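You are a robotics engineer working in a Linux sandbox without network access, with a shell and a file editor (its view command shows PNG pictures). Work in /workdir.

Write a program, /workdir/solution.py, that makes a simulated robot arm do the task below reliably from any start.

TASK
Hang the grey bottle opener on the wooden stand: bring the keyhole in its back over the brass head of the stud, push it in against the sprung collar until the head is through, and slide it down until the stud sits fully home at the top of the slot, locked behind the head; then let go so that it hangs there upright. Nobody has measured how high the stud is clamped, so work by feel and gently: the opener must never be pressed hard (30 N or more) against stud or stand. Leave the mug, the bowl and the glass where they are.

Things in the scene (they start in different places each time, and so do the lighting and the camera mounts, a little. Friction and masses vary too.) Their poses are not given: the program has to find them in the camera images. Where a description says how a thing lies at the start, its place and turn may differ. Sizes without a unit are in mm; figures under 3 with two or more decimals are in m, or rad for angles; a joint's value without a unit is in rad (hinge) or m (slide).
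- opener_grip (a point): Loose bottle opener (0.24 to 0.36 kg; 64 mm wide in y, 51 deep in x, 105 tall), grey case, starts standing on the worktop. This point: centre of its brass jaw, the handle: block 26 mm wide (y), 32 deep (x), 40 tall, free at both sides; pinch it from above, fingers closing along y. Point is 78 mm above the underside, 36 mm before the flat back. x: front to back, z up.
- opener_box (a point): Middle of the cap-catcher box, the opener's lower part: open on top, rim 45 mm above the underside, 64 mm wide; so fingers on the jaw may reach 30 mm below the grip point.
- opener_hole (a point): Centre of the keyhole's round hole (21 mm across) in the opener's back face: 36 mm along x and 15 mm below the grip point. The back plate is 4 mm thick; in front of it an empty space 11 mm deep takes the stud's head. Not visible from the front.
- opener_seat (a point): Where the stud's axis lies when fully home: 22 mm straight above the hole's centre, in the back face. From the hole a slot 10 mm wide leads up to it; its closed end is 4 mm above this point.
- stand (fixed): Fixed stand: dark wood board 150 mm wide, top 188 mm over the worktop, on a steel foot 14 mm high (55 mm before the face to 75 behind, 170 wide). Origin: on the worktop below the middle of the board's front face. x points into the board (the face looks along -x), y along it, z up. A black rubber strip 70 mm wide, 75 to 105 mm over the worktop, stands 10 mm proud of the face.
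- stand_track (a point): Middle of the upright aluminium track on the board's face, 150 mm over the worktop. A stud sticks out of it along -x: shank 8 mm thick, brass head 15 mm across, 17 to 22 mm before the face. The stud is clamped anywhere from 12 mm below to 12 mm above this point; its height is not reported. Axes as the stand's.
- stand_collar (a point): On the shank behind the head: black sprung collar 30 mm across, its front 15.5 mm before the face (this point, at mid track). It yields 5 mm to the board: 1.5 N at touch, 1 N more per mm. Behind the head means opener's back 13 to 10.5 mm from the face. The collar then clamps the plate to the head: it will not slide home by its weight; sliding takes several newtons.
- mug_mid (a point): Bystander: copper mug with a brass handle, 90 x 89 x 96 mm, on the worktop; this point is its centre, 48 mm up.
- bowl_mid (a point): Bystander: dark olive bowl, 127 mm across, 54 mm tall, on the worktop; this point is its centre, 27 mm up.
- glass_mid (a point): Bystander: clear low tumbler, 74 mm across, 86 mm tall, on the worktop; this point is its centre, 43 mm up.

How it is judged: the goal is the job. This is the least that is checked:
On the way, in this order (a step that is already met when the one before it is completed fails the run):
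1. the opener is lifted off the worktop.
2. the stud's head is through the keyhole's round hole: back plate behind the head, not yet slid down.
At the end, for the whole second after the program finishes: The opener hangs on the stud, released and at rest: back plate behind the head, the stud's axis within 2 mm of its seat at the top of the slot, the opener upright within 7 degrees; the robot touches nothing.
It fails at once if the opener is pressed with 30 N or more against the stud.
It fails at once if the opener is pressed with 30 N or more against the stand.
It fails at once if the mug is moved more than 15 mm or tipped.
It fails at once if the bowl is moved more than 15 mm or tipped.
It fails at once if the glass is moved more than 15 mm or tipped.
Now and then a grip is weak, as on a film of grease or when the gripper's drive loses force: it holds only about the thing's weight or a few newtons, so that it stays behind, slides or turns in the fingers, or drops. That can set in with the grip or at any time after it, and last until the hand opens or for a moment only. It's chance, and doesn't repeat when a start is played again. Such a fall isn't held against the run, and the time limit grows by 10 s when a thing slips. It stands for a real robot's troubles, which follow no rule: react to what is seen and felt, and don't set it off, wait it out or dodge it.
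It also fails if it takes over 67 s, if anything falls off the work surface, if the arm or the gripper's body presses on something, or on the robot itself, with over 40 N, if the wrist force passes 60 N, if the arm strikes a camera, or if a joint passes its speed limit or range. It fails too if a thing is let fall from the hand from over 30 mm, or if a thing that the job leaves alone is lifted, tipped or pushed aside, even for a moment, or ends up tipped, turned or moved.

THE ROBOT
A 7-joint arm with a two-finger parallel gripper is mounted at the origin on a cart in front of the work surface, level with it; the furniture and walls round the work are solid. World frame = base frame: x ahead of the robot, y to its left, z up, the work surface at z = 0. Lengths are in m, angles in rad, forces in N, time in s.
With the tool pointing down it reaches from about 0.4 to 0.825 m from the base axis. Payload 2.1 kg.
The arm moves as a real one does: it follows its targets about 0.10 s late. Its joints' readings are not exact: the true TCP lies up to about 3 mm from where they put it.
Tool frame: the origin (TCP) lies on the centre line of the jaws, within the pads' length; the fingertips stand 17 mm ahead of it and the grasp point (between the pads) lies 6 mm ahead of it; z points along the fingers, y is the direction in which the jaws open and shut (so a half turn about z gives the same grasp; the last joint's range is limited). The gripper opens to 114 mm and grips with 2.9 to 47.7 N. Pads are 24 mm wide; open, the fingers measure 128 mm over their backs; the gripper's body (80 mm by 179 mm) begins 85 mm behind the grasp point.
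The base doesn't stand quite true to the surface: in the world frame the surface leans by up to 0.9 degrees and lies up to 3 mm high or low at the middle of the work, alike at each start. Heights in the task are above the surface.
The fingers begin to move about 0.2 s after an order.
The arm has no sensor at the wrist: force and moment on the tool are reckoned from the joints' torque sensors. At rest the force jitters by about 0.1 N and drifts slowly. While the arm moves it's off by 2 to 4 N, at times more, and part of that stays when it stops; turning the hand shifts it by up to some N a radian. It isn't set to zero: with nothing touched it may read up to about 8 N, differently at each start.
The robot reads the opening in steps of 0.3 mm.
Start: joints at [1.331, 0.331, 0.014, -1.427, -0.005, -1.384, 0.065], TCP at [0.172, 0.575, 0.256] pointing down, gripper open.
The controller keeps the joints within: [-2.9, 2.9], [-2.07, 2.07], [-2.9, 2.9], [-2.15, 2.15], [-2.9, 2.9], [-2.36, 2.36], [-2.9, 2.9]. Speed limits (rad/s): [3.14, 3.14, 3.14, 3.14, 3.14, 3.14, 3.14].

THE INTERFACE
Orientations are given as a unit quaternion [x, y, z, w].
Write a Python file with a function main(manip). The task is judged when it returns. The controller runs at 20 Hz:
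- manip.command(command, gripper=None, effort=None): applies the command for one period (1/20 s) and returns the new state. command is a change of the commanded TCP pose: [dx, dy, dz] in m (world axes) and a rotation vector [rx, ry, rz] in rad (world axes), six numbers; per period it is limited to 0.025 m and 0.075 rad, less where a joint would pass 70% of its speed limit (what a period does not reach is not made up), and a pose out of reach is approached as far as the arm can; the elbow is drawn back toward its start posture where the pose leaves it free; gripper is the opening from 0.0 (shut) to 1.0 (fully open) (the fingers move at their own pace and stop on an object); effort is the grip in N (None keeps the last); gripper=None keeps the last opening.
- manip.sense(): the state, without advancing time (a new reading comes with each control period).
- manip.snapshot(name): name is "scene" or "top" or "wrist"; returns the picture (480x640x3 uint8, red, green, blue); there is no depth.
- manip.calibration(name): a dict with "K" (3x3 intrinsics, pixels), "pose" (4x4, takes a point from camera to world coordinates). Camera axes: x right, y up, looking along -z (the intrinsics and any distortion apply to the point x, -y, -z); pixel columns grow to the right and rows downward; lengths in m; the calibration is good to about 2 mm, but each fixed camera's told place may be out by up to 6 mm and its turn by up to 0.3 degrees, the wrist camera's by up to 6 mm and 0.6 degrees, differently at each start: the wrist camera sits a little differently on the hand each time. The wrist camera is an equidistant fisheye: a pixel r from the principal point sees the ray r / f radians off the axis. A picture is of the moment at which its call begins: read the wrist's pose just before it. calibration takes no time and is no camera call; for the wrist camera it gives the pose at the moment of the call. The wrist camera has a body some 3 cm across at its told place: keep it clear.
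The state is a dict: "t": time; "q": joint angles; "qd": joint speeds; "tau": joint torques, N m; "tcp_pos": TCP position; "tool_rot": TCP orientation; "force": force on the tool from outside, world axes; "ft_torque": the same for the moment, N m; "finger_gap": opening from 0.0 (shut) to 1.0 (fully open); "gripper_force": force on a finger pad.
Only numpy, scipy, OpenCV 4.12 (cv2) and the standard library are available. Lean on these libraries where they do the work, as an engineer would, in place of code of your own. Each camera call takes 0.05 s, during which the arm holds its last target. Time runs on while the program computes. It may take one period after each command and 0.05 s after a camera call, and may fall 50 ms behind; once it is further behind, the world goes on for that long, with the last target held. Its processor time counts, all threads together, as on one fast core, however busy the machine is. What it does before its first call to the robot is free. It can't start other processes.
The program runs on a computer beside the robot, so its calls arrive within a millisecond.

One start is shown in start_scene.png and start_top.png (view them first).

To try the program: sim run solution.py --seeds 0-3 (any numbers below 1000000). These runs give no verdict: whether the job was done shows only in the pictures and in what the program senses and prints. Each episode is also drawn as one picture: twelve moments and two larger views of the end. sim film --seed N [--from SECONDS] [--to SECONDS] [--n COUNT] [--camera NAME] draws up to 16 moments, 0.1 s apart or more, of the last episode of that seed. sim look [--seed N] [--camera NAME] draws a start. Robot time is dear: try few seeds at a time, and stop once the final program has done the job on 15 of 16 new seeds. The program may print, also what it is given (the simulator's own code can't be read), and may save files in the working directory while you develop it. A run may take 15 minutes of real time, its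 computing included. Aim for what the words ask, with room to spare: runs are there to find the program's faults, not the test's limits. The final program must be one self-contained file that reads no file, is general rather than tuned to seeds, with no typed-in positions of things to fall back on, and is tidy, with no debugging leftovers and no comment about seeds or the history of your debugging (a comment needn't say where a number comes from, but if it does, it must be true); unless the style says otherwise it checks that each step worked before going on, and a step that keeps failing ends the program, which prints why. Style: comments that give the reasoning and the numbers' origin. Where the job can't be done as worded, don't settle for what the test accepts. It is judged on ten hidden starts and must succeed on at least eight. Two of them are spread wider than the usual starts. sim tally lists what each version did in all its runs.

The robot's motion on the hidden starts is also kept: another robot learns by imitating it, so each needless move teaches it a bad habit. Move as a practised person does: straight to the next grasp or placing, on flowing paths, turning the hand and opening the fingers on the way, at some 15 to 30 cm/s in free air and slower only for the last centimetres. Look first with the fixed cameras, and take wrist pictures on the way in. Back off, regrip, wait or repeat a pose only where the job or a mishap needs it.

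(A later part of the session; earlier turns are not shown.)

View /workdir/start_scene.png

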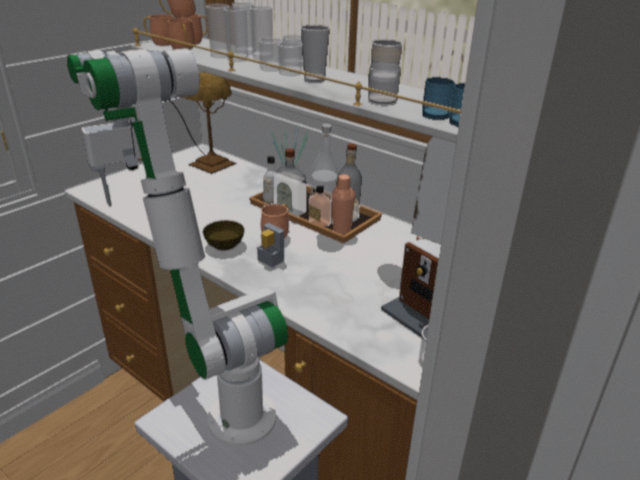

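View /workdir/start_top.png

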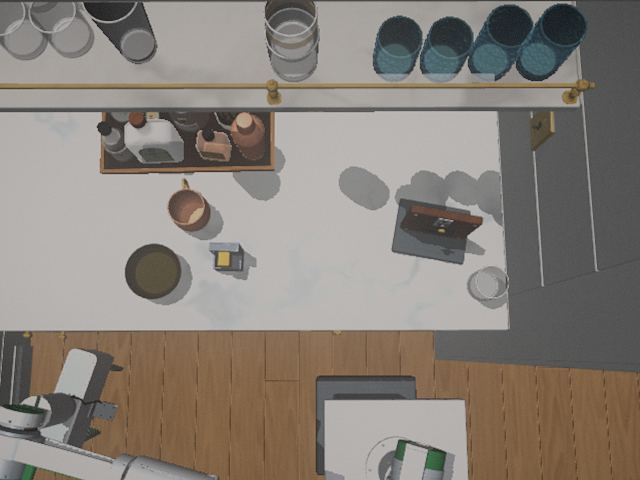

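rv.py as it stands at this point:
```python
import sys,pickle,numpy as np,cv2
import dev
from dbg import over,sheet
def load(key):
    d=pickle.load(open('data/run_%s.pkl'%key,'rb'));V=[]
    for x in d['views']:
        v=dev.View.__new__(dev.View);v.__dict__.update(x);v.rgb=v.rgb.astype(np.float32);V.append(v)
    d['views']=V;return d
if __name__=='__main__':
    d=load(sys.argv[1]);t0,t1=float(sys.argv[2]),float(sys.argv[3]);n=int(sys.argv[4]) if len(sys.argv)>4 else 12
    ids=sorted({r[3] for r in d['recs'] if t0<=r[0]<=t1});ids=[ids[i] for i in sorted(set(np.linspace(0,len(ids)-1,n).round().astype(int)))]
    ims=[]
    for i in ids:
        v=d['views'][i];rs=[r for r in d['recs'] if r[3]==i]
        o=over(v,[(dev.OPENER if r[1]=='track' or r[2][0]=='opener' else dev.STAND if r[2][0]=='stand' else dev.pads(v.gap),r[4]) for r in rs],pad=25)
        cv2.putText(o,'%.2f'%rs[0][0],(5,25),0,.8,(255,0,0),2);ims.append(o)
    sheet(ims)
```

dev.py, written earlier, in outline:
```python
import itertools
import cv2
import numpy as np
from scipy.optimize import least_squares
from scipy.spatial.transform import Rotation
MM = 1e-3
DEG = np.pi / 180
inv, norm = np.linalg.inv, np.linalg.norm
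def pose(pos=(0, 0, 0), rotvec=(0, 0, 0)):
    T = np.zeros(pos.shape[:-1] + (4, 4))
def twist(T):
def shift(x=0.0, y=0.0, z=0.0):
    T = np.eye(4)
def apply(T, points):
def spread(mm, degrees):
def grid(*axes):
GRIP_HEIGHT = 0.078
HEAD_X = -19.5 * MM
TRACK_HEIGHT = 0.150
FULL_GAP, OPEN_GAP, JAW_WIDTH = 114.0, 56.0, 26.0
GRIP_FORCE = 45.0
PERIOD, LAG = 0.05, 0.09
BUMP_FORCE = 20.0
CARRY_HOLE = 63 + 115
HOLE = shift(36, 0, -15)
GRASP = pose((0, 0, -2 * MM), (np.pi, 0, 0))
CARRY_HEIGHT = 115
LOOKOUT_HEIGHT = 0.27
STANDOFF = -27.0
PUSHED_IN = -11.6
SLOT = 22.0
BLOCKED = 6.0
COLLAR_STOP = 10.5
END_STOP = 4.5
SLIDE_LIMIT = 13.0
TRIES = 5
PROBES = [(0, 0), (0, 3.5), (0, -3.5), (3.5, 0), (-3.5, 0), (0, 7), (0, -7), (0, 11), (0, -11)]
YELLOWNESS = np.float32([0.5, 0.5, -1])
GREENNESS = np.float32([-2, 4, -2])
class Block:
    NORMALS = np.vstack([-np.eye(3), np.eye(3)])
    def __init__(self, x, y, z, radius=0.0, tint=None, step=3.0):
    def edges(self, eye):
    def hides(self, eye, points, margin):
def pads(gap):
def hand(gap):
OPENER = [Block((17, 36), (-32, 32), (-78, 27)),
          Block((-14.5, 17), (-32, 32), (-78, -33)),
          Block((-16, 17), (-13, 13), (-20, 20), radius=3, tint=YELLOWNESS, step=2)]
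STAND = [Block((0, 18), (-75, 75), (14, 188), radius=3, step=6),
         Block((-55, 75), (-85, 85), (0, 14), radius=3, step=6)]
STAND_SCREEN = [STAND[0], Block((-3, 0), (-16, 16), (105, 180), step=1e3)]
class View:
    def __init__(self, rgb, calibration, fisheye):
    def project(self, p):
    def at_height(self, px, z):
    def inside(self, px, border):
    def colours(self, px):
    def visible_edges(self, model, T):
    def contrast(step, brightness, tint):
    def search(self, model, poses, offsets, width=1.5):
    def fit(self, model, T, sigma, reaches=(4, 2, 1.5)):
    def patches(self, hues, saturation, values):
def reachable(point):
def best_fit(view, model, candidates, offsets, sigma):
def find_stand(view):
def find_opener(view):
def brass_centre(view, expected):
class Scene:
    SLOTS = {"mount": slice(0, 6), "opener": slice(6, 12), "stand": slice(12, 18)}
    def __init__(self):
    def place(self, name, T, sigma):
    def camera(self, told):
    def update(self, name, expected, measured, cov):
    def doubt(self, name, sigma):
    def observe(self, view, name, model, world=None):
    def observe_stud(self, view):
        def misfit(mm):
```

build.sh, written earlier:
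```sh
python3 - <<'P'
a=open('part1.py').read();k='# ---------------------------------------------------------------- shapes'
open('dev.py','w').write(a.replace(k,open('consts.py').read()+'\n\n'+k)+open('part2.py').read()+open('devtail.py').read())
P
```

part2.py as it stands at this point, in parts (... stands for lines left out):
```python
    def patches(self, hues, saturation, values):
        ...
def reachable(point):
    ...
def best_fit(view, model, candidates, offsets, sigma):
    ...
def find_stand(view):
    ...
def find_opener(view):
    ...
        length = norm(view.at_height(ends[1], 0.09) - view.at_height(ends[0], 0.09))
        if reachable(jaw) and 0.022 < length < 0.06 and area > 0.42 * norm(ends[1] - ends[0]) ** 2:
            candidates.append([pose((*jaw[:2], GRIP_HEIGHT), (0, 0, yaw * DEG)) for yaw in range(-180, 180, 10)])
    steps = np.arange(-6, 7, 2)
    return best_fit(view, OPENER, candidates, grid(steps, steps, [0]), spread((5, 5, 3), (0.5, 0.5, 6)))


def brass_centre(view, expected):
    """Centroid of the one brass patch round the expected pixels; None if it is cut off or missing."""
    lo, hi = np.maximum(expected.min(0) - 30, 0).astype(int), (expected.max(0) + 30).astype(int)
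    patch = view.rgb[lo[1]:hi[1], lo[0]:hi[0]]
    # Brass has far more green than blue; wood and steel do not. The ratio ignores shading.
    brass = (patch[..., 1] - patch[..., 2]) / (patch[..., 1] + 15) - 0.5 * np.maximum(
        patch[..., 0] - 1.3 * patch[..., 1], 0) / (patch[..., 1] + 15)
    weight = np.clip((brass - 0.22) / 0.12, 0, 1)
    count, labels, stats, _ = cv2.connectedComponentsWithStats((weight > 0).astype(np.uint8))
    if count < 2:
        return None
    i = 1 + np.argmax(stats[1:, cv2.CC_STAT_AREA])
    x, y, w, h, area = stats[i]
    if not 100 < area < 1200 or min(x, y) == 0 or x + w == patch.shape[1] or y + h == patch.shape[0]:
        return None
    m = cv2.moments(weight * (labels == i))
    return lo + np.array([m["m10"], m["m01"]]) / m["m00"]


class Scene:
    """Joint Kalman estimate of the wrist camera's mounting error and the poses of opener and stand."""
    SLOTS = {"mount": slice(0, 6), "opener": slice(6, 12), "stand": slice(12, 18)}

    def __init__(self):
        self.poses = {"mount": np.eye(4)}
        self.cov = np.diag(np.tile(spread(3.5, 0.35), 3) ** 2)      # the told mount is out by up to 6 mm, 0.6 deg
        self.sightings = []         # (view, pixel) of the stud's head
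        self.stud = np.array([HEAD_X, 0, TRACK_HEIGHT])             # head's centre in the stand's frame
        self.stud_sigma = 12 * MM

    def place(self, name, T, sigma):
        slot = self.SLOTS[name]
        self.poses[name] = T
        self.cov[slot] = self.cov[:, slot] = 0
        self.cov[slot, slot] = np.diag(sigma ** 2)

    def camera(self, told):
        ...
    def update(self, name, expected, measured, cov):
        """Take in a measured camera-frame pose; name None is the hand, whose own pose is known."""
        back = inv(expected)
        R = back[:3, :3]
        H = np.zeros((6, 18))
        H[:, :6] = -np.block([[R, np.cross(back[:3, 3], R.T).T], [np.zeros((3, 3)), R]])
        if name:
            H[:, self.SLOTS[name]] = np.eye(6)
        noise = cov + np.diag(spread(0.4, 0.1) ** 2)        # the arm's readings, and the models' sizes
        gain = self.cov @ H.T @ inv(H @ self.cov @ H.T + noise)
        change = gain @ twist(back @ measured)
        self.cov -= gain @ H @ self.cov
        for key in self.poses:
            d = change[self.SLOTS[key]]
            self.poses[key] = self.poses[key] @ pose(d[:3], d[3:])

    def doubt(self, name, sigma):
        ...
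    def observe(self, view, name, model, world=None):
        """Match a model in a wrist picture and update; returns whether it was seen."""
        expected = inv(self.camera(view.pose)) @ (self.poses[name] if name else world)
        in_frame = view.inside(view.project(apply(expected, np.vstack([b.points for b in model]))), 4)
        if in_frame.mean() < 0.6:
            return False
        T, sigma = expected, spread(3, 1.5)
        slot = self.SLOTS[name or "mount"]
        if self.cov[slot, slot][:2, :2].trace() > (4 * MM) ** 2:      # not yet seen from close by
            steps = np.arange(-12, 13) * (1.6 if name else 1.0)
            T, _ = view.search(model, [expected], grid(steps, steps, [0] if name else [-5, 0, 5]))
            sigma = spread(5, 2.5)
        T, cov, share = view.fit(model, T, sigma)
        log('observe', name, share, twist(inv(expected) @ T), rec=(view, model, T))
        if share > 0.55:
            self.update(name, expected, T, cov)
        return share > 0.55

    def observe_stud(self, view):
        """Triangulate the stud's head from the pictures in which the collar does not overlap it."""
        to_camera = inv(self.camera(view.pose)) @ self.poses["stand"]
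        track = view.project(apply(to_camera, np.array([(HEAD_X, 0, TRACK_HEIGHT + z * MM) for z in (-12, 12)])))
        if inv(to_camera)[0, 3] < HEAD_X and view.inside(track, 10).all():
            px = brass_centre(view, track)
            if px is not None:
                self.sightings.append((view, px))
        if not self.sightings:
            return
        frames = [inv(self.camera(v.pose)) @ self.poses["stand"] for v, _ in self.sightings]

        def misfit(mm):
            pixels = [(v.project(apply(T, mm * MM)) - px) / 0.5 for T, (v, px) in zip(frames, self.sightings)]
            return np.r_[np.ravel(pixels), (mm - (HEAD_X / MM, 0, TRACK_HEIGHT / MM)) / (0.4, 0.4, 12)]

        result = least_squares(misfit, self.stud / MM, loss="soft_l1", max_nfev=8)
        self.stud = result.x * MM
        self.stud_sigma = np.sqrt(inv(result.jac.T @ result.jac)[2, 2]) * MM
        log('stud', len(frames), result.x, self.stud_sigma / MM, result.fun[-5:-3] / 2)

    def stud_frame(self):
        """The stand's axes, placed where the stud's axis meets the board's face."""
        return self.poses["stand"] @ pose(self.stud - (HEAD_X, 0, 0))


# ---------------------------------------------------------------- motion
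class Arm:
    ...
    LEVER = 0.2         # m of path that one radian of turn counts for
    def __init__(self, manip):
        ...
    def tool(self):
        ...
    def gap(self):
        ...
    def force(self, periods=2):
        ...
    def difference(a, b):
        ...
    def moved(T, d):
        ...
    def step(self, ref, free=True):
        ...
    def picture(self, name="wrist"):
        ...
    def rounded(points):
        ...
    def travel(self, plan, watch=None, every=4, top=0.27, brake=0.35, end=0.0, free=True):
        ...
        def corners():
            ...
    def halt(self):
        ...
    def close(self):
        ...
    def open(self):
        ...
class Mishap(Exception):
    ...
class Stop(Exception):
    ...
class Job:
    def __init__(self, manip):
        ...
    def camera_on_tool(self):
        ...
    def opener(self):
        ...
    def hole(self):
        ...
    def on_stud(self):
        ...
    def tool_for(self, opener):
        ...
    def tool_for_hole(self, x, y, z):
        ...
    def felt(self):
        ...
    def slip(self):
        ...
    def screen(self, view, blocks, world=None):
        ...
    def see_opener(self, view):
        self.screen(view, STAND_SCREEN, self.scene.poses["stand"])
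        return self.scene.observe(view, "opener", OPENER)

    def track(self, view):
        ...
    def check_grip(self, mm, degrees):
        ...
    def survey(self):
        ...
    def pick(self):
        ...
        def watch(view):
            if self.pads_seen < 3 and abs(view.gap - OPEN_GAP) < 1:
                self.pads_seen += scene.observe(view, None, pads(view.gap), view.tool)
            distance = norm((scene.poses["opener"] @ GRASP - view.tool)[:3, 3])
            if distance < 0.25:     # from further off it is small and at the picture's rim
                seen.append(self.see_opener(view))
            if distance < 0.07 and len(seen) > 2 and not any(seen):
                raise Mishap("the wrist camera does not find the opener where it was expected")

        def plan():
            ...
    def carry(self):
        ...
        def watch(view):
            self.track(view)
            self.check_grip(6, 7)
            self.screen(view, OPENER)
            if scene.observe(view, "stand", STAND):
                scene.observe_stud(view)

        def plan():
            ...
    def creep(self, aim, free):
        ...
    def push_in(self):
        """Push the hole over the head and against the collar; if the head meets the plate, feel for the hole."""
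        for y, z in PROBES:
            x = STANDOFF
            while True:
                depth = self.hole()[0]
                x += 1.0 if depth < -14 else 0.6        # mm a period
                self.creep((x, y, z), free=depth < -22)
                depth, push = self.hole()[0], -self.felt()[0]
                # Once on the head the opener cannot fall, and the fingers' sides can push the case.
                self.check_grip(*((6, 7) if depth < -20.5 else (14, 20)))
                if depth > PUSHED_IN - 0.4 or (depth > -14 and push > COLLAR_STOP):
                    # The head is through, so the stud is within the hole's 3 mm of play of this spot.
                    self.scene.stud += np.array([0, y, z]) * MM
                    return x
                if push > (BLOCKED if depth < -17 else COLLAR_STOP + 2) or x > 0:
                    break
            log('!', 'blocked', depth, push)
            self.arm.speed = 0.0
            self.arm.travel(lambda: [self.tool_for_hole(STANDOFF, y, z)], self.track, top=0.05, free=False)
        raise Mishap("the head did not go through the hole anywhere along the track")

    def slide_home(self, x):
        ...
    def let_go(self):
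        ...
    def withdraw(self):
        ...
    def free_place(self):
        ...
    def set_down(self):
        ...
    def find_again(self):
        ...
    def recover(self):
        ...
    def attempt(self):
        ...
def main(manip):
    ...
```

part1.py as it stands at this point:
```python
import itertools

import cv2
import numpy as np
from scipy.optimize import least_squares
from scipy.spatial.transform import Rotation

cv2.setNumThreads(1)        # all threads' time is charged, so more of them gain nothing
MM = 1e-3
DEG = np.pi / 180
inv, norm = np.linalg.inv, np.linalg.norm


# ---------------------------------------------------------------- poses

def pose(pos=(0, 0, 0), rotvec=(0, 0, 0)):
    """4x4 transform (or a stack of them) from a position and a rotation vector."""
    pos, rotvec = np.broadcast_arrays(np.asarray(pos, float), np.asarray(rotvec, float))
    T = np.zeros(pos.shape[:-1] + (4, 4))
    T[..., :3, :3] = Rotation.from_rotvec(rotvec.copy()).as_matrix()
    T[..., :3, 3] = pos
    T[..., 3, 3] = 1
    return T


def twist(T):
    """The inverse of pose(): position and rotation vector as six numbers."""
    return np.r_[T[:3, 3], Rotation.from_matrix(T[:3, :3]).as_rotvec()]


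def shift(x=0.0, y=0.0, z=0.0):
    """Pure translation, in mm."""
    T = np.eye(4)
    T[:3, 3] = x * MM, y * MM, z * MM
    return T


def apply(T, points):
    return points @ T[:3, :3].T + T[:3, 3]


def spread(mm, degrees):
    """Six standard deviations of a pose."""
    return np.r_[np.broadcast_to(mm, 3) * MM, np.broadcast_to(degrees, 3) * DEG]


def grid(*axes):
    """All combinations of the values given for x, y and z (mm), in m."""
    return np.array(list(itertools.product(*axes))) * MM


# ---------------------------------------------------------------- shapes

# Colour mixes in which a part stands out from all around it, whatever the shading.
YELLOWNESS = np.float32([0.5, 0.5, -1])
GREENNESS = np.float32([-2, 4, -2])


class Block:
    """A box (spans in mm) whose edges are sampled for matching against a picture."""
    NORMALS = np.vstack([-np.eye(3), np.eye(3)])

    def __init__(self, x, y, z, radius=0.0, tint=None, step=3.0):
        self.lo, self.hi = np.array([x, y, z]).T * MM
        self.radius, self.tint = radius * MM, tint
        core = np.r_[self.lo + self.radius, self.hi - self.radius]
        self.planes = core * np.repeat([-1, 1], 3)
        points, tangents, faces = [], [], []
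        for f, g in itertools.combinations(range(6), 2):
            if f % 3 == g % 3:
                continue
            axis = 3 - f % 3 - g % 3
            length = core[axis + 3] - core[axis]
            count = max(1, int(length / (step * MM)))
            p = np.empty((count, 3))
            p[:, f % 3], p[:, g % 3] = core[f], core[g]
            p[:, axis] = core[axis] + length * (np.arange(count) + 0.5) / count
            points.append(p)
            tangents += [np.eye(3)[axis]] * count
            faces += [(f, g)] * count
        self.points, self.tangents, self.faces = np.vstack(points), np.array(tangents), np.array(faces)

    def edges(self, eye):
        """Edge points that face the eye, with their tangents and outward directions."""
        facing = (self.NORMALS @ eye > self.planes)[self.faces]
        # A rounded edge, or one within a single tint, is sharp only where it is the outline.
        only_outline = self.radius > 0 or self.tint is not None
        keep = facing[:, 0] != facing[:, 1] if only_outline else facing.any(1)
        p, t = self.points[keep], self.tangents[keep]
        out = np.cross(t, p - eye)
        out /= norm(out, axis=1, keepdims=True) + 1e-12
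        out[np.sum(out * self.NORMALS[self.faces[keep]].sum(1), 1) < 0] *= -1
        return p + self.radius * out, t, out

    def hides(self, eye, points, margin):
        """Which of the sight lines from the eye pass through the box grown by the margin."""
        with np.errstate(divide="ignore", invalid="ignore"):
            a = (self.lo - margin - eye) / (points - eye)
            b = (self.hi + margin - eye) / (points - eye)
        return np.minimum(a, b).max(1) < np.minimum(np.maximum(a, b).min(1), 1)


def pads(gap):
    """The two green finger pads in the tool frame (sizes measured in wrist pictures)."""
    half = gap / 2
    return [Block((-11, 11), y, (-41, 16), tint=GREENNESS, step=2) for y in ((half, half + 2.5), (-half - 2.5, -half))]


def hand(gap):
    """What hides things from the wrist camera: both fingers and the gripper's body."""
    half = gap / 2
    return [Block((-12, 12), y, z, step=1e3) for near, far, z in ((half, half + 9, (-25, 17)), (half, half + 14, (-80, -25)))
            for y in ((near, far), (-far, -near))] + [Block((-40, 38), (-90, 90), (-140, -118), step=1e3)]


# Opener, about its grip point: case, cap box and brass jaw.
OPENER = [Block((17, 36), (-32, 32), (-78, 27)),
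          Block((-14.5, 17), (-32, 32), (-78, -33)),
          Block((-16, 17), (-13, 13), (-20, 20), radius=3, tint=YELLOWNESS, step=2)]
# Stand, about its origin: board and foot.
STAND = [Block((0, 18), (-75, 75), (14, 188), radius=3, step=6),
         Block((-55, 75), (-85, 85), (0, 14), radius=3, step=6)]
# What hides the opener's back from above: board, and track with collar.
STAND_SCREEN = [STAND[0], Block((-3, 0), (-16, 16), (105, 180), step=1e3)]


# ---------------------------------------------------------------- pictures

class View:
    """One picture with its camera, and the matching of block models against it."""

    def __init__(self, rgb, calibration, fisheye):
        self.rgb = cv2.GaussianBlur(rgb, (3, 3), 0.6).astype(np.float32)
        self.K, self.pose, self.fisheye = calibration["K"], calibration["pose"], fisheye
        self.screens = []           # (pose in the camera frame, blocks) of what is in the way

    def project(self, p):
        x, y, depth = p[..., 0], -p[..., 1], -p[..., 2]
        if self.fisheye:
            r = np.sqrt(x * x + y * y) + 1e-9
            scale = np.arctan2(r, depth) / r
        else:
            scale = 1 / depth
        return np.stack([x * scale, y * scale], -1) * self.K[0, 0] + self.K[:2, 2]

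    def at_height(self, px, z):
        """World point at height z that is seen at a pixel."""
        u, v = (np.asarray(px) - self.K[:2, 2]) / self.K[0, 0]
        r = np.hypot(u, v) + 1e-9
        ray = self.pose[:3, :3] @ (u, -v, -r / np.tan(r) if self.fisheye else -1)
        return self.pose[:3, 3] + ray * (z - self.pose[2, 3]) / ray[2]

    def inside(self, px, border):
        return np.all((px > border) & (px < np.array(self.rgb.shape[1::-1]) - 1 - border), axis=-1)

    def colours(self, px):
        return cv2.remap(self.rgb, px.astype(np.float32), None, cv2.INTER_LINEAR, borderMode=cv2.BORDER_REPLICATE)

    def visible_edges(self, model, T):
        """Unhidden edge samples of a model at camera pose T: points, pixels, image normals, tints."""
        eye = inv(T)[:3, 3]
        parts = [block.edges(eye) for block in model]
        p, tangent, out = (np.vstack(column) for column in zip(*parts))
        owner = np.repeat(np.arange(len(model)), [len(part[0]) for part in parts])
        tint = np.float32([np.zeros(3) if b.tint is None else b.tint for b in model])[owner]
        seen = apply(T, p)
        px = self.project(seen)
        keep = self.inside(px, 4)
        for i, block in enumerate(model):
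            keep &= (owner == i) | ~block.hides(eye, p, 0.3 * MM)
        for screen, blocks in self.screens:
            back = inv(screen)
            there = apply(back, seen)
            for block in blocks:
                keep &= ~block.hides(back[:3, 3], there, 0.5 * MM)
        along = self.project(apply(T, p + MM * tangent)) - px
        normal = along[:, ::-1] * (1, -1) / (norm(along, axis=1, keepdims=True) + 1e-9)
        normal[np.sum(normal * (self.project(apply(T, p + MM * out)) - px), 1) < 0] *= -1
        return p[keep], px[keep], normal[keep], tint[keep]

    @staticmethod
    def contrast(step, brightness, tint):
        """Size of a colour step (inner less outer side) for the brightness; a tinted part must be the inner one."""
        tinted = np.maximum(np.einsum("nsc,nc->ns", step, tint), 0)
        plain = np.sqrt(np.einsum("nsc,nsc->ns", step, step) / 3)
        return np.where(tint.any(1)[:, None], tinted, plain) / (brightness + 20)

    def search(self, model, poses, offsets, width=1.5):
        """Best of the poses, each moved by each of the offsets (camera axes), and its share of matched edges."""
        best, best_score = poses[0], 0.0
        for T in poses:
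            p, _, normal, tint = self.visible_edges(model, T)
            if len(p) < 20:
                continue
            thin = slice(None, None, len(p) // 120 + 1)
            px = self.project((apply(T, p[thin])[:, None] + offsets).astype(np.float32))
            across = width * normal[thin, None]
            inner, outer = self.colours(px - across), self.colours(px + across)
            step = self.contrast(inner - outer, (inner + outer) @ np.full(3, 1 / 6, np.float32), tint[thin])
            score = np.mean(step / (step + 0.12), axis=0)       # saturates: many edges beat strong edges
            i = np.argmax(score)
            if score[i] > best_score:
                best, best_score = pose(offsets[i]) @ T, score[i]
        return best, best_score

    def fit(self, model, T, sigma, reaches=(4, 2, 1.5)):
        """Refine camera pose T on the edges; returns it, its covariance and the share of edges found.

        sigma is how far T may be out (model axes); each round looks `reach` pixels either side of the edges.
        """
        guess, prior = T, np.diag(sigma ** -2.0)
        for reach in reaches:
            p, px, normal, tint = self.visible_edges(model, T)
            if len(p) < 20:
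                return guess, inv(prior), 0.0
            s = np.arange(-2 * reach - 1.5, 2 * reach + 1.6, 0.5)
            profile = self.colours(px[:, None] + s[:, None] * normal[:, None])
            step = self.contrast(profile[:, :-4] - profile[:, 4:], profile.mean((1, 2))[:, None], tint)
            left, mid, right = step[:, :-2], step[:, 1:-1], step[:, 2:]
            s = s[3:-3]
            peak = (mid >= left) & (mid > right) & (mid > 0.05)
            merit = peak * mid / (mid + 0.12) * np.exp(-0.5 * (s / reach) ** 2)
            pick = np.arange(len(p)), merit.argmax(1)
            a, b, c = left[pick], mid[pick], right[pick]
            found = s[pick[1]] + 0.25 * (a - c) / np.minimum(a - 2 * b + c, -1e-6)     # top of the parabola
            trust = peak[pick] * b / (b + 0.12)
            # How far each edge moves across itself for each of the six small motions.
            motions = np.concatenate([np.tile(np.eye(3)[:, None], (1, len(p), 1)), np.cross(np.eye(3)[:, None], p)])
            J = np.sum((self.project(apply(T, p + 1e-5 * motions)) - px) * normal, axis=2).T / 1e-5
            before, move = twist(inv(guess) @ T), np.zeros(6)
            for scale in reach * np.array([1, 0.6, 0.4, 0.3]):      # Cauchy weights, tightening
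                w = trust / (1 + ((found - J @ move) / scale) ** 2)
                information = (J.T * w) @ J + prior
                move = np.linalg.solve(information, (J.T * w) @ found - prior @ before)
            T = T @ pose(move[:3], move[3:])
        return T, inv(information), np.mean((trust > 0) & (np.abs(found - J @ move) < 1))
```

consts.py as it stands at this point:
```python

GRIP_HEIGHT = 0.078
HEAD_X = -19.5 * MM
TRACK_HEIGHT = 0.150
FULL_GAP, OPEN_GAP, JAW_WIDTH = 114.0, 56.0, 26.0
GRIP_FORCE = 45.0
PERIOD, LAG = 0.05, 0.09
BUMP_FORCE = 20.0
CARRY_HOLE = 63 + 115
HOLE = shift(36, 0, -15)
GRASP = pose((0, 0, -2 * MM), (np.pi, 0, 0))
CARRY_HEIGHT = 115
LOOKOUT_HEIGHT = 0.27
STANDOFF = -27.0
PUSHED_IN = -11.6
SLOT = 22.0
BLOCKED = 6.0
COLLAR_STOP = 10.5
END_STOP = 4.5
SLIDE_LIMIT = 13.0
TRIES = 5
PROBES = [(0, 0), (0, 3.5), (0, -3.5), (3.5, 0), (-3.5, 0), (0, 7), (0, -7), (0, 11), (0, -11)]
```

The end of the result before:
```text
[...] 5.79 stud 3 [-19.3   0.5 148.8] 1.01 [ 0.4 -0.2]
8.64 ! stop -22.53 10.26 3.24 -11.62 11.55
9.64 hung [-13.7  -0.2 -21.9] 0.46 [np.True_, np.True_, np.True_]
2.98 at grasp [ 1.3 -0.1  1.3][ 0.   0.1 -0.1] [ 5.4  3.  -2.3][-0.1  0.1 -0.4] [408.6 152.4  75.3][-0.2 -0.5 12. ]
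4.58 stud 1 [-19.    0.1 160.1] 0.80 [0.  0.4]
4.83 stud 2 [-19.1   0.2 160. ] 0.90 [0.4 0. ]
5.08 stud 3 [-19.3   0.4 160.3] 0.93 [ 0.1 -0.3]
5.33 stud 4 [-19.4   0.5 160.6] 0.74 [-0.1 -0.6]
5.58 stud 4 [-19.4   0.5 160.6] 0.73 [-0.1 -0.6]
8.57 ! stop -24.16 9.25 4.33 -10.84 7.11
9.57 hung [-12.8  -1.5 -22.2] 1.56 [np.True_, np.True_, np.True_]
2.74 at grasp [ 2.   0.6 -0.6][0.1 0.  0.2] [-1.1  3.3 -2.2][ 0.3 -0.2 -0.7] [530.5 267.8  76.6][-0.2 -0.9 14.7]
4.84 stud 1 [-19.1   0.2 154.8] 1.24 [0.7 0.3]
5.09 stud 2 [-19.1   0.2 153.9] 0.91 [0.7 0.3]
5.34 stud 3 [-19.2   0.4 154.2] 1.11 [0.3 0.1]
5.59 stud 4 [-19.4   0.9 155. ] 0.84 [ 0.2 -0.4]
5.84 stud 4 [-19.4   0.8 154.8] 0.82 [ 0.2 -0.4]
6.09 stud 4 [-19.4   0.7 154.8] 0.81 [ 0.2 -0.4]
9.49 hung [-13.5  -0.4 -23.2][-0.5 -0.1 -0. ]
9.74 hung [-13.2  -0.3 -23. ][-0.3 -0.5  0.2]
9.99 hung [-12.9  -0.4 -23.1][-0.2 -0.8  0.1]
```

```bash
cd /workdir; cat > t3.py <<'E'
from rv import *
from dev import *
import glob,collections
ims=[];acc=collections.defaultdict(list)
for f in sorted(glob.glob('data/run_*.pkl')):
    d=load(f[9:-4]);row=[]
    for t,tag,a,i,T in d['recs']:
        v=d['views'][i]
        if a[0]=='stand' and isinstance(a[0],str):
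            tr=v.project(apply(T,np.array([(HEAD_X,0,.138),(HEAD_X,0,.162)])))
            if inv(T)[0,3]<HEAD_X and v.inside(tr,10).all():
                c=brass_centre(v,tr)
                if c is None: c=tr.mean(0)*0+tr[0]
                M=np.array([[6,0,150-6*c[0]],[0,6,120-6*c[1]]])
                o=cv2.warpAffine(np.clip((v.rgb[...,::-1]/255)**.7*280,0,255).astype(np.uint8),M,(300,240),flags=cv2.INTER_CUBIC);cv2.drawMarker(o,(150,120),(0,0,255),0,10);row.append(o)
    ims+=(row+[np.zeros((240,300,3),np.uint8)]*5)[:5]
sheet(ims,5)
E
python3 t3.py
```

View /workdir/m.png

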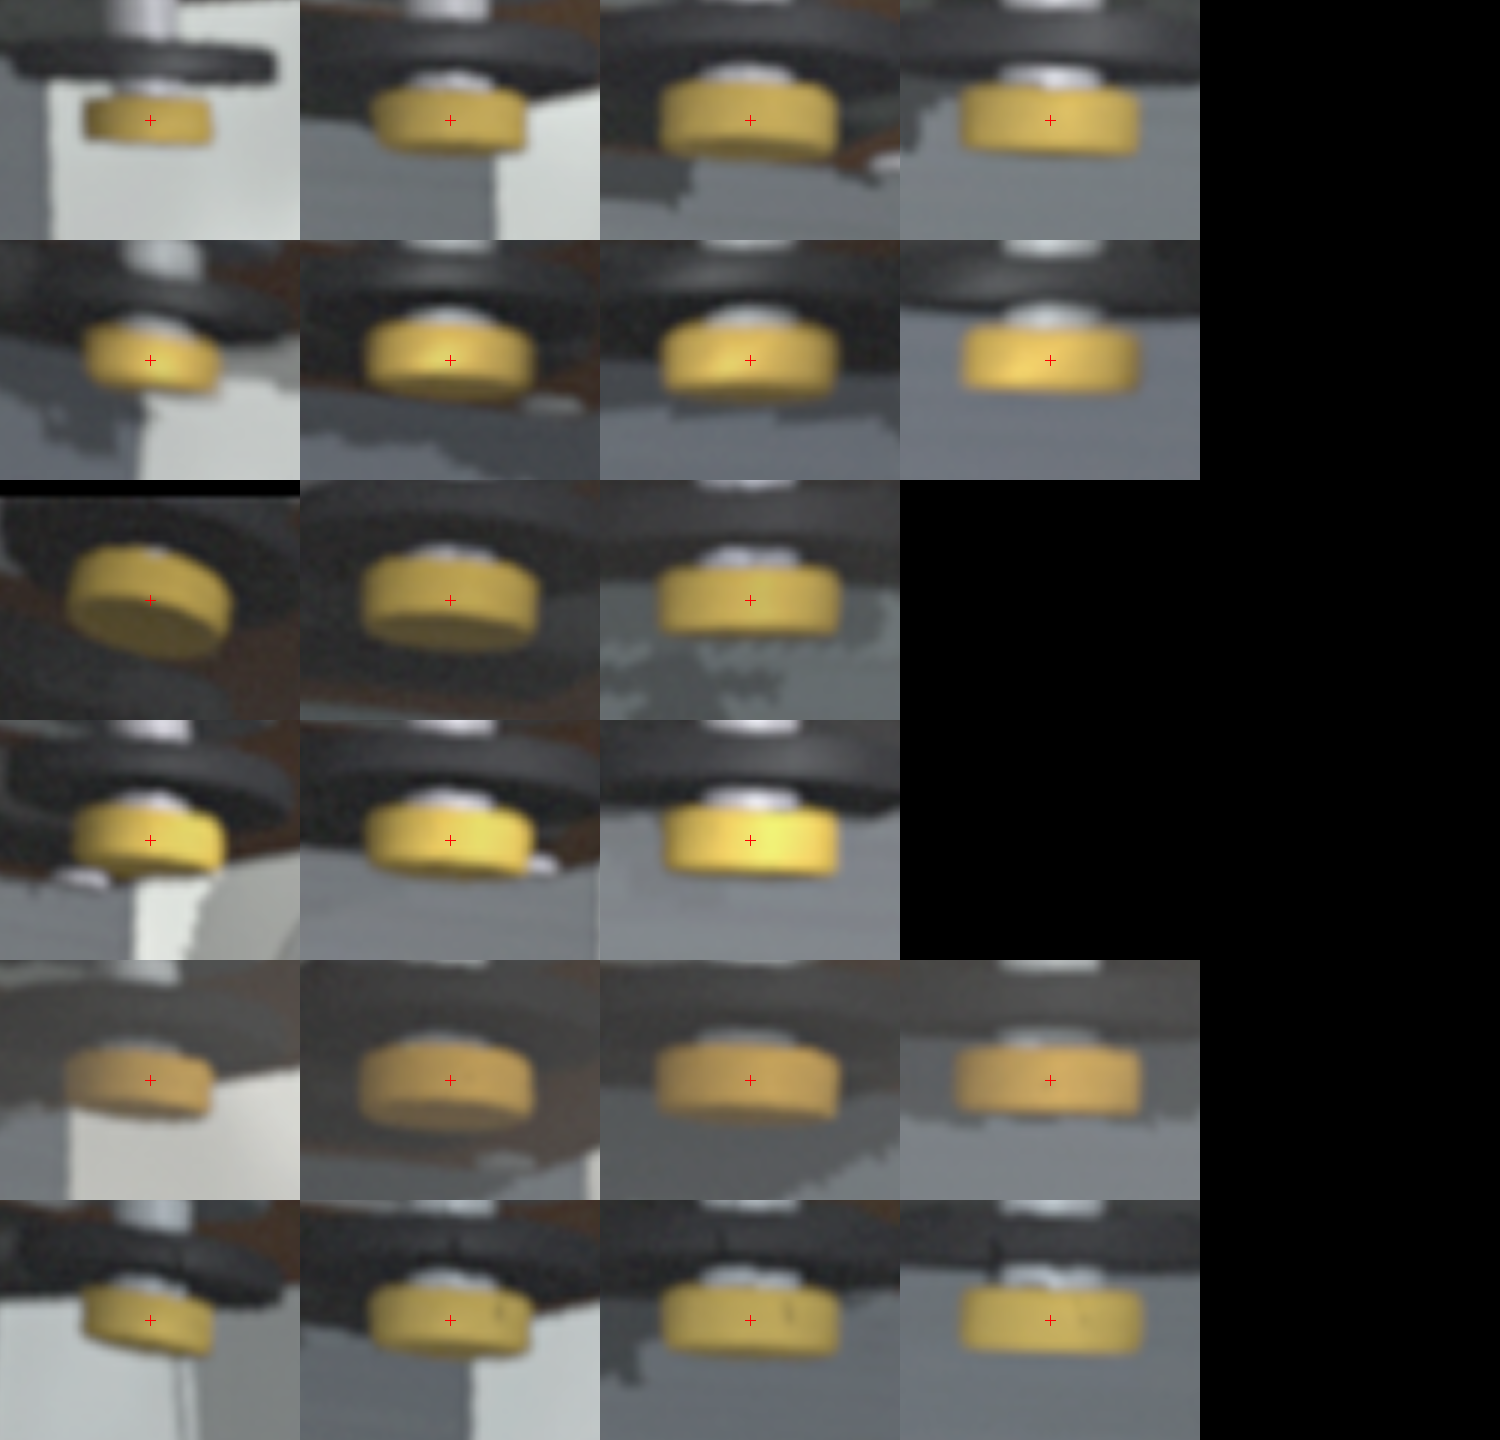

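```bash
cd /workdir; cat > t4.py <<'E'
from rv import *
from dev import *
import glob,collections
np.set_printoptions(precision=2)
for f in sorted(glob.glob('data/run_*.pkl')):
    d=load(f[9:-4]);S=[];W=[]
    X=None
    for t,tag,a,i,T in d['recs']:
        v=d['views'][i]
        if isinstance(a[0],str) and a[0]=='stand':
            last=(v,T);W.append(twist(v.pose@T@shift(-19.5,0,150))[:3]/MM)
            tr=v.project(apply(T,np.array([(HEAD_X,0,.138),(HEAD_X,0,.162)])))
            if inv(T)[0,3]<HEAD_X and v.inside(tr,10).all():
                c=brass_centre(v,tr)
                if c is not None:S.append((v,T,c))
    def tri(S,sg):
        return least_squares(lambda m:np.r_[np.ravel([(v.project(apply(T,m*MM))-c)/.4 for v,T,c in S]),(m-(-19.5,0,150))/(sg,sg,12)],[-19.5,0,150]).x
    t,tag,a,i,To=[r for r in d['recs'] if r[1]=='track'][-1];v=d['views'][i]
    v.screens=[(To,OPENER)]
    T0=inv(v.pose)@last[0].pose@last[1];Ts,C,q=v.fit(STAND,T0,spread(2,1))
    h=(inv(Ts)@To@HOLE)[:3,3]/MM;h0=(inv(T0)@To@HOLE)[:3,3]/MM
    print(f[9:-4],'tri',tri(S,.3),tri(S,5),'each',np.array([tri([s],.1)[2] for s in S]),'end',h+(0,0,22),h0+(0,0,22),'%.2f'%q)
    print('   ',' '.join(str(w-W[-1]) for w in W))
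E
python3 t4.py; for f in data/run_*.txt; do grep track $f | tail -1; grep -B3 'stop' $f | head -4; done
```

```text
0.1840 tri [-19.63  -0.19 150.15] [-19.63  -0.3  149.93] each [150.43 150.7  149.98 150.59] end [-10.54   0.03 150.67] [-10.65   0.2  150.14] 0.99
    [ 1.27 -0.64 -1.35] [ 1.11 -0.85 -1.11] [ 1.04 -0.27 -1.52] [1.26 0.33 0.19] [ 0.66 -0.19 -1.64] [ 0.21  0.25 -0.41] [0. 0. 0.]
0.1844 tri [-19.48   0.55 143.19] [-19.57   0.87 143.95] each [141.81 143.35 142.39 135.8 ] end [-10.57  -0.15 142.95] [-10.84   0.05 143.  ] 0.94
    [-0.62 -3.94  0.39] [-0.46 -2.69 -0.65] [ 0.49 -1.68 -1.17] [ 0.8  -1.33 -1.42] [ 0.44 -1.61 -1.33] [ 0.38  0.17 -0.93] [0. 0. 0.]
0.1899 tri [-19.4   -0.16 156.25] [-19.29  -0.28 155.87] each [156.41 156.79 157.66] end [-10.41  -0.11 157.81] [-10.28  -0.41 157.31] 0.99
    [ 1.51  1.99 -1.62] [ 1.97 -0.2  -0.48] [ 1.61  0.02 -0.48] [ 0.83 -0.27 -2.14] [ 0.36 -0.2  -1.01] [0. 0. 0.]
0.1903 tri [-19.35   0.14 149.48] [-19.37   0.27 149.74] each [149.16 149.84 148.6 ] end [-10.76  -0.73 148.51] [-11.1   -0.29 148.16] 0.97
    [ 1.78 -5.53  0.57] [ 0.33 -0.86 -0.67] [ 0.33 -0.61 -0.47] [ 0.13 -0.15 -0.14] [ 0.29 -0.53 -0.95] [ 0.03 -1.12 -0.71] [0. 0. 0.]
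0.1917 tri [-19.51   0.56 160.63] [-19.6    0.83 161.24] each [160.46 158.81 159.46 153.86] end [-10.95  -1.15 158.07] [-10.61  -1.35 158.34] 0.81
    [1.3  0.13 0.46] [0.86 0.35 0.49] [0.64 0.65 0.78] [1.14 0.69 1.22] [ 0.63 -0.07 -1.03] [ 0.44 -0.59 -0.5 ] [0. 0. 0.]
0.2025 tri [-19.53   0.68 154.83] [-19.62   1.18 155.79] each [154.21 153.49 154.17 149.22] end [-11.28  -0.28 154.8 ] [-11.5   -0.59 154.27] 0.97
    [ 1.52 -2.26 -2.62] [ 1.33 -0.64 -2.14] [ 1.07 -0.15 -1.89] [ 0.81  0.3  -1.34] [ 0.34 -0.67 -1.06] [ 0.19  0.29 -0.42] [0. 0. 0.]
8.84 track 0.85 [-0.2  0.1  0.1][-0.  -0.1 -0.1] [0.2 0.2 0.4][0.5 0.4 0.3] 44.99
8.74 creep [-11.6   1.5 -25.9] [-11.    0.6 -22.7] [-6.  1.  5.]
8.84 track 0.85 [-0.2  0.1  0.1][-0.  -0.1 -0.1] [0.2 0.2 0.4][0.5 0.4 0.3] 44.99
8.84 creep [-11.8   1.4 -26.5] [-11.    0.6 -22.9] [-6.7  1.8  7.6]
8.84 ! stop -22.88 7.60 2.41 -11.03 6.74
8.53 track 0.95 [ 0.5 -0.  -1.1][ 0.2  2.7 -0.2] [0.3 0.2 0.4][0.5 0.4 0.3] 45.00
8.53 creep [ -9.7   0.7 -23.8] [-11.3   0.  -21.9] [-6.8  0.5  3.7]
8.58 creep [ -9.8   0.7 -24.4] [-11.3   0.  -22. ] [-8.2  0.7  6.7]
8.63 creep [ -9.8   0.7 -25. ] [-11.3   0.  -22.1] [-9.6  0.5  9.2]
8.63 ! stop -22.06 9.25 3.16 -11.31 9.62
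8.36 track 0.81 [-0.1 -0.   0.1][-0.1 -0.5  0. ] [0.3 0.2 0.4][0.5 0.4 0.3] 44.94
8.26 creep [-10.9  -3.  -25.9] [-11.1   0.1 -23.2] [-5.4  2.3  4.3]
8.36 track 0.81 [-0.1 -0.   0.1][-0.1 -0.5  0. ] [0.3 0.2 0.4][0.5 0.4 0.3] 44.94
8.36 creep [-11.   -3.  -26.5] [-11.1   0.1 -23.4] [-6.5  2.   7.3]
8.36 ! stop -23.42 7.34 1.11 -11.08 6.49
8.54 track 0.85 [-0.3 -0.   0.1][-0.  -0.2  0.1] [0.2 0.2 0.4][0.4 0.4 0.2] 44.98
8.54 creep [ -9.1  -1.7 -24.1] [-11.6  -0.2 -22.4] [-9.7  1.4  4.2]
8.59 creep [ -9.1  -1.6 -24.7] [-11.6  -0.2 -22.5] [-10.6   1.8   7.6]
8.64 creep [ -9.3  -1.6 -25.3] [-11.6  -0.2 -22.5] [-11.6   1.8  10.3]
8.64 ! stop -22.53 10.26 3.24 -11.62 11.55
8.57 track 0.89 [ 0.3 -0.1 -2.7][ 0.8  3.7 -0.3] [0.2 0.2 0.4][0.4 0.3 0.2] 45.00
8.47 creep [-11.8   0.  -26.4] [-10.9  -1.4 -24. ] [-6.2  0.2  6. ]
8.57 track 0.89 [ 0.3 -0.1 -2.7][ 0.8  3.7 -0.3] [0.2 0.2 0.4][0.4 0.3 0.2] 45.00
8.57 creep [-11.9   0.  -27. ] [-10.8  -1.5 -24.2] [-7.1  1.   9.3]
8.57 ! stop -24.16 9.25 4.33 -10.84 7.11
8.74 track 0.74 [-0.6 -0.1  0.5][0.1 1.3 0.2] [0.3 0.2 0.4][0.5 0.5 0.3]
```

```bash
cd /workdir; cat > t5.py <<'E'
from rv import *
from dev import *
import glob,collections
np.set_printoptions(precision=2)
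class Head:
    tint=YELLOWNESS
    def __init__(s,low): s.low=low
    def edges(s,eye):
        a=np.arctan2(eye[1],eye[2])+np.linspace(-np.pi,np.pi,48,endpoint=False)
        radial=np.c_[0*a,np.sin(a),np.cos(a)];tan=np.c_[0*a,np.cos(a),-np.sin(a)]
        up=radial@eye>7.5*MM;ex=np.array([1.,0,0])
        p=7.5*MM*radial+np.where(up,2.5,-2.5)[:,None]*MM*ex;out=radial+np.where(up,1,-1)[:,None]*ex
        out=np.cross(tan,p-eye);out/=norm(out,axis=1,keepdims=True);out[np.sum(out*(radial+np.where(up,1,-1)[:,None]*ex),1)<0]*=-1
        k=(up|s.low)&(np.abs(np.cos(a-a[24]))>.5)
        P,T,O=[p[k]],[tan[k]],[out[k]]
        for i in(12,36):
            for x in np.linspace(-1.5,1.5,8): P.append([7.5*MM*radial[i]+x*MM*ex]);T.append([ex]);O.append([radial[i]])
        return np.vstack(P),np.vstack(T),np.vstack(O)
    def hides(s,eye,p,m): return np.zeros(len(p),bool)
truth=dict(zip('0.1840 0.1844 0.1899 0.1903 0.1917 0.2025'.split(),[150.4,143,157.5,148.3,158.2,154.5]))
for key in truth:
  d=load(key)
  for low in (False,True):
    I=np.diag([1/.3**2,1/.3**2,1/144]);b=I@[-19.5,0,150];each=[];m=[Head(low)]
    for t,tag,a,i,T in d['recs']:
        v=d['views'][i]
        if isinstance(a[0],str) and a[0]=='stand':
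            tr=v.project(apply(T,np.array([(HEAD_X,0,.138),(HEAD_X,0,.162)])))
            if inv(T)[0,3]<HEAD_X and v.inside(tr,10).all():
                H,sc=v.search(m,[T@shift(-19.5,0,150)],grid([-.7,0,.7],[-.7,0,.7],np.arange(-14,15))@T[:3,:3].T)
                H,C,q=v.fit(m,H,spread((3,3,10),.01),reaches=(2,1.5))
                z=(inv(T)@H)[:3,3]/MM;J=inv(C[:3,:3]/MM**2+np.eye(3)*.2**2);I=I+J;b=b+J@z
                P=np.diag([100,100,0]);each.append('%.1f(%.2f,%.2f)'%(np.linalg.solve(J+P,J@z+P@[-19.5,0,0])[2]-truth[key],sc,q))
    print(key,low,np.linalg.solve(I,b)-(0,0,truth[key]),np.sqrt(inv(I)[2,2]).round(2),*each)
E
python3 t5.py
```

```text
0.1840 False [-19.91  -0.35  -1.17] 0.53 -1.0(0.75,0.88) -0.2(0.83,1.00) -1.4(0.86,1.00) -1.3(0.85,1.00)
0.1840 True [-19.66  -0.39  -1.27] 0.52 -1.0(0.76,0.94) -0.1(0.81,0.77) -1.1(0.83,1.00) -1.3(0.85,0.98)
0.1844 False [-19.8    0.39  -0.14] 0.55 -1.0(0.84,1.00) 0.1(0.86,1.00) -2.0(0.86,1.00) -7.1(0.85,1.00)
0.1844 True [-19.6    0.36  -0.29] 0.55 -0.9(0.83,0.65) 0.1(0.84,0.96) -1.6(0.85,0.79) -7.4(0.86,1.00)
0.1899 False [-19.75  -0.27  -2.06] 0.59 -1.9(0.86,1.00) -2.1(0.86,1.00) -2.3(0.85,1.00)
0.1899 True [-19.49  -0.31  -2.25] 0.59 -1.8(0.83,1.00) -1.9(0.83,1.00) -1.7(0.85,0.83)
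0.1903 False [-19.74  -0.09   0.29] 0.59 0.3(0.87,1.00) 0.7(0.87,1.00) -0.9(0.87,1.00)
0.1903 True [-19.54  -0.15   0.1 ] 0.6 0.4(0.81,0.75) 0.6(0.85,0.71) -0.6(0.86,0.98)
0.1917 False [-19.8    0.2   -0.18] 0.51 -0.1(0.78,1.00) -1.3(0.82,1.00) -0.6(0.84,1.00) -5.4(0.83,1.00)
0.1917 True [-19.69   0.16  -0.33] 0.52 -0.1(0.70,0.69) -1.2(0.79,0.96) -0.8(0.81,0.81) -5.3(0.84,1.00)
0.2025 False [-19.77   0.2   -0.94] 0.49 -1.1(0.82,0.97) -1.3(0.84,1.00) -0.8(0.85,1.00) -5.1(0.84,1.00)
0.2025 True [-19.6    0.23  -0.83] 0.48 -1.0(0.79,0.73) -1.1(0.82,0.88) -0.6(0.84,0.94) -4.9(0.84,1.00)
```

```bash
cd /workdir; python3 - <<'E'
s=open('part2.py').read()
a=s.index("def brass_centre");b=s.index("class Scene")
s=s[:a]+s[b:]
s=s.replace('''        self.sightings = []         # (view, pixel) of the stud's head
        self.stud = np.array([HEAD_X, 0, TRACK_HEIGHT])             # head's centre in the stand's frame
        self.stud_sigma = 12 * MM
''','''        self.stud = np.array([HEAD_X, 0, TRACK_HEIGHT])             # head's centre in the stand's frame
        self.stud_cov = np.diag(np.array([0.3, 0.3, 12]) * MM) ** 2
''')
a=s.index("    def observe_stud");b=s.index("    def stud_frame")
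s=s[:a]+'''    def observe_stud(self, view, stand):
        """Place the head on the stand as the same picture shows it; views at a slant give its height."""
        expected = stand @ pose(self.stud)
        # From behind the head the collar overlaps it.
        if inv(expected)[0, 3] > 0 or not view.inside(view.project(expected[:3, 3]), 22):
            return
        offsets = grid([-0.7, 0, 0.7], [-0.7, 0, 0.7], np.arange(-14, 15) + (TRACK_HEIGHT - self.stud[2]) / MM)
        T, score = view.search(HEAD, [expected], offsets @ stand[:3, :3].T)
        T, cov, share = view.fit(HEAD, T, spread((3, 3, 10), 0.01), reaches=(2, 1.5))
        if score > 0.55 and share > 0.55:
            noise = cov[:3, :3] + np.eye(3) * (0.2 * MM) ** 2
            gain = self.stud_cov @ inv(self.stud_cov + noise)
            self.stud += gain @ ((inv(stand) @ T)[:3, 3] - self.stud)
            self.stud_cov -= gain @ self.stud_cov
        log('stud', score, share, self.stud / MM, np.sqrt(self.stud_cov[2, 2]) / MM)

'''+s[b:]
s=s.replace('''"""Match a model in a wrist picture and update; returns whether it was seen."""''','''"""Match a model in a wrist picture and update; returns its pose in the camera, or None."""''')
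s=s.replace('''        if in_frame.mean() < 0.6:
            return False''','''        if in_frame.mean() < 0.6:
            return None''')
s=s.replace('''        if share > 0.55:
            self.update(name, expected, T, cov)
        return share > 0.55
''','''        if share < 0.6:
            return None
        self.update(name, expected, T, cov)
        return T
''')
s=s.replace('''            H[:, self.SLOTS[name]] = np.eye(6)
        noise = cov + np.diag(spread(0.4, 0.1) ** 2)        # the arm's readings, and the models' sizes
''','''            slot = self.SLOTS[name]
            H[:, slot] = np.eye(6)
            # The error of the arm's readings changes as it moves, so the newest picture counts most.
            self.cov[slot, slot] += np.diag(spread(0.5, 0.05) ** 2)
        noise = cov + np.diag(spread(0.3, 0.1) ** 2)        # the models are not exact
''')
s=s.replace('''self.scene.observe(view, "opener", OPENER)''','''self.scene.observe(view, "opener", OPENER) is not None''')
s=s.replace('''pads(view.gap), view.tool)''','''pads(view.gap), view.tool) is not None''')
s=s.replace('''            if scene.observe(view, "stand", STAND):
                scene.observe_stud(view)''','''            stand = scene.observe(view, "stand", STAND)
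            if stand is not None:
                scene.observe_stud(view, stand)''')
s=s.replace("depth > PUSHED_IN - 0.4 or","depth > PUSHED_IN - 0.6 or")
open('part2.py','w').write(s)
p=open('part1.py').read()
p=p.replace('''def pads(gap)''','''class Head:
    """The stud's head about its centre, seen from above and in front: a short brass cylinder along x."""
    tint = YELLOWNESS
    RADIUS, HALF = 7.4 * MM, 2.3 * MM       # 15 by 5 mm, less its rounded corners

    def edges(self, eye):
        """As Block.edges: the near side of the back rim, the far side of the front rim, and both flanks."""
        arc, side = np.linspace(-55, 55, 15) * DEG, np.full(8, 90 * DEG)
        a = np.arctan2(eye[1], eye[2]) + np.r_[arc, arc + np.pi, side, -side]
        flank = np.linspace(-0.65, 0.65, 8)
        x = np.r_[np.ones(15), -np.ones(15), flank, flank][:, None] * (1, 0, 0)
        radial = np.c_[0 * a, np.sin(a), np.cos(a)]
        on_rim = np.abs(x[:, :1]) == 1
        tangent = np.where(on_rim, np.cross(radial, (1, 0, 0)), (1, 0, 0))
        return self.RADIUS * radial + self.HALF * x, tangent, np.where(on_rim, x, radial)

    def hides(self, eye, points, margin):
        return np.zeros(len(points), bool)


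def pads(gap)''').replace("# What hides the opener's","HEAD = [Head()]\n# What hides the opener's").replace("from scipy.optimize import least_squares\n","")
open('part1.py','w').write(p)
E
sed -i 's/PUSHED_IN = -11.6/PUSHED_IN = -11.7/' consts.py; sh build.sh; python3 - <<'E'
from rv import *
from dev import *
import dev
truth=dict(zip('0.1840 0.1844 0.1899 0.1903 0.1917 0.2025'.split(),[150.4,143,157.5,148.3,158.2,154.5]))
for key in truth:
    d=load(key);s=Scene()
    for t,tag,a,i,T in d['recs']:
        if isinstance(a[0],str) and a[0]=='stand': s.observe_stud(d['views'][i],T)
    print(key,s.stud/MM-(0,0,truth[key]))
E
sim run dev.py --seeds 6-13 | grep -v drawn
```

```text
0.1840 [-19.65  -0.3   -0.93]
0.1844 [-19.58   0.46   0.09]
0.1899 [-19.53  -0.25  -1.96]
0.1903 [-19.46  -0.06   0.42]
0.1917 [-19.65   0.29   0.11]
0.2025 [-19.53   0.31  -0.58]
seed 6: ran (10.76 s, 0.06 s of it while the program computed)
  peaks (forces smoothed over 0.04 s; joint_speed as a share of its limit): {'wrist_N': 13.04, 'joint_speed': 0.37}
  printed:
    The opener hangs on the stud.
    0.1716
    8.46 ! stop -21.65 13.40 2.93 -12.57 7.72
    9.46 hung [-13.   -0.5 -22.3] 0.53 [True, True, True]
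seed 7: ran (12.62 s, 0.27 s of it while the program computed)
  peaks (forces smoothed over 0.04 s; joint_speed as a share of its limit): {'wrist_N': 30.03, 'joint_speed': 0.32}
  printed:
    Mishap: the opener slid 10 mm and turned 19 degrees in the fingers
    While setting it down: the hand ran into something
    Giving up: the opener is not to be found standing or hanging
    0.2006
    7.09 ! mishap the opener slid 10 mm and turned 19 degrees in the fingers
    7.14 ! set down [ -23.4 -168.8   78.2]
    7.49 ! while recovering the hand ran into something
seed 8: ran (10.66 s, 0.16 s of it while the program computed)
  peaks (forces smoothed over 0.04 s; joint_speed as a share of its limit): {'wrist_N': 13.25, 'joint_speed': 0.24}
  printed:
    The opener hangs on the stud.
    0.1967
    8.30 ! stop -21.67 9.31 4.45 -11.36 8.76
    9.30 hung [-13.   -0.7 -21.3] 1.12 [True, True, True]
seed 9: ran (10.96 s, 0.16 s of it while the program computed)
  peaks (forces smoothed over 0.04 s; joint_speed as a share of its limit): {'wrist_N': 12.43, 'joint_speed': 0.28}
  printed:
    The opener hangs on the stud.
    0.1855
    8.56 ! stop -21.81 7.83 2.73 -11.22 9.20
    9.56 hung [-13.2  -0.9 -21.8] 1.90 [True, True, False]
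seed 10: ran (11.0 s, 0.05 s of it while the program computed)
  peaks (forces smoothed over 0.04 s; joint_speed as a share of its limit): {'wrist_N': 8.55, 'joint_speed': 0.24}
  printed:
    The opener hangs on the stud.
    0.1866
    8.70 ! stop -22.46 9.39 3.85 -11.14 6.28
    9.70 hung [-12.   -0.1 -22.9] 1.29 [True, True, True]
seed 11: ran (11.32 s, 0.12 s of it while the program computed)
  peaks (forces smoothed over 0.04 s; joint_speed as a share of its limit): {'wrist_N': 12.61, 'joint_speed': 0.33}
  printed:
    The opener hangs on the stud.
    0.1886
    6.32 ! blocked -22.41 6.27
    9.02 ! stop -19.84 8.09 1.35 -11.29 10.18
    10.02 hung [-13.1   0.3 -20.9] 0.98 [True, True, True]
seed 12: stopped at 22.20 s: the program stopped with an error, or used up its computing time (22.2 s, 0.15 s of it while the program computed)
  peaks (forces smoothed over 0.04 s; joint_speed as a share of its limit): {'wrist_N': 12.9, 'joint_speed': 0.67}
  printed:
    Traceback (most recent call last):
      File "/workdir/dev.py", line 939, in main
        _pk.dump(dict(views=[dict(v.__dict__, rgb=v.rgb.astype(np.uint8), screens=[]) for v in views],
        ~~~~~~~~^^^^^^^^^^^^^^^^^^^^^^^^^^^^^^^^^^^^^^^^^^^^^^^^^^^^^^^^^^^^^^^^^^^^^^^^^^^^^^^^^^^^^^
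    OSError: [Errno 27] File too large
    Mishap: the opener slid 9 mm and turned 13 degrees in the fingers
    Mishap: the opener slid 7 mm and turned 19 degrees in the fingers
    The opener hangs on the stud.
    0.1826
    5.80 ! mishap the opener slid 9 mm and turned 13 degrees in the fingers
    6.40 ! set down [ 111.5 -247.5   75.5]
    8.75 ! found [376.7 358.2  73.5][  0.2  -0.9 -22.3] [-87.5 256.4 -89.7]
    12.15 ! mishap the opener slid 7 mm and turned 19 degrees in the fingers
    12.80 ! set down [ 112.8 -242.1   95.1]
    15.20 ! found [387.9 352.6  73. ][  0.1  -0.8 -22.1] [-75.3 252.5 -90.9]
    21.20 ! stop -20.34 7.94 1.45 -11.25 10.06
    22.20 hung [-13.    0.2 -22.6] 0.76 [True, True, True]
seed 13: ran (11.76 s, 0.06 s of it while the program computed)
  peaks (forces smoothed over 0.04 s; joint_speed as a share of its limit): {'wrist_N': 13.35, 'joint_speed': 0.21}
  printed:
    The opener hangs on the stud.
    0.1762
    6.46 ! blocked -21.98 7.25
    9.46 ! stop -20.33 8.29 2.72 -11.12 6.86
    10.46 hung [-12.6   1.  -22.2] 0.72 [True, True, True]
8 run
```

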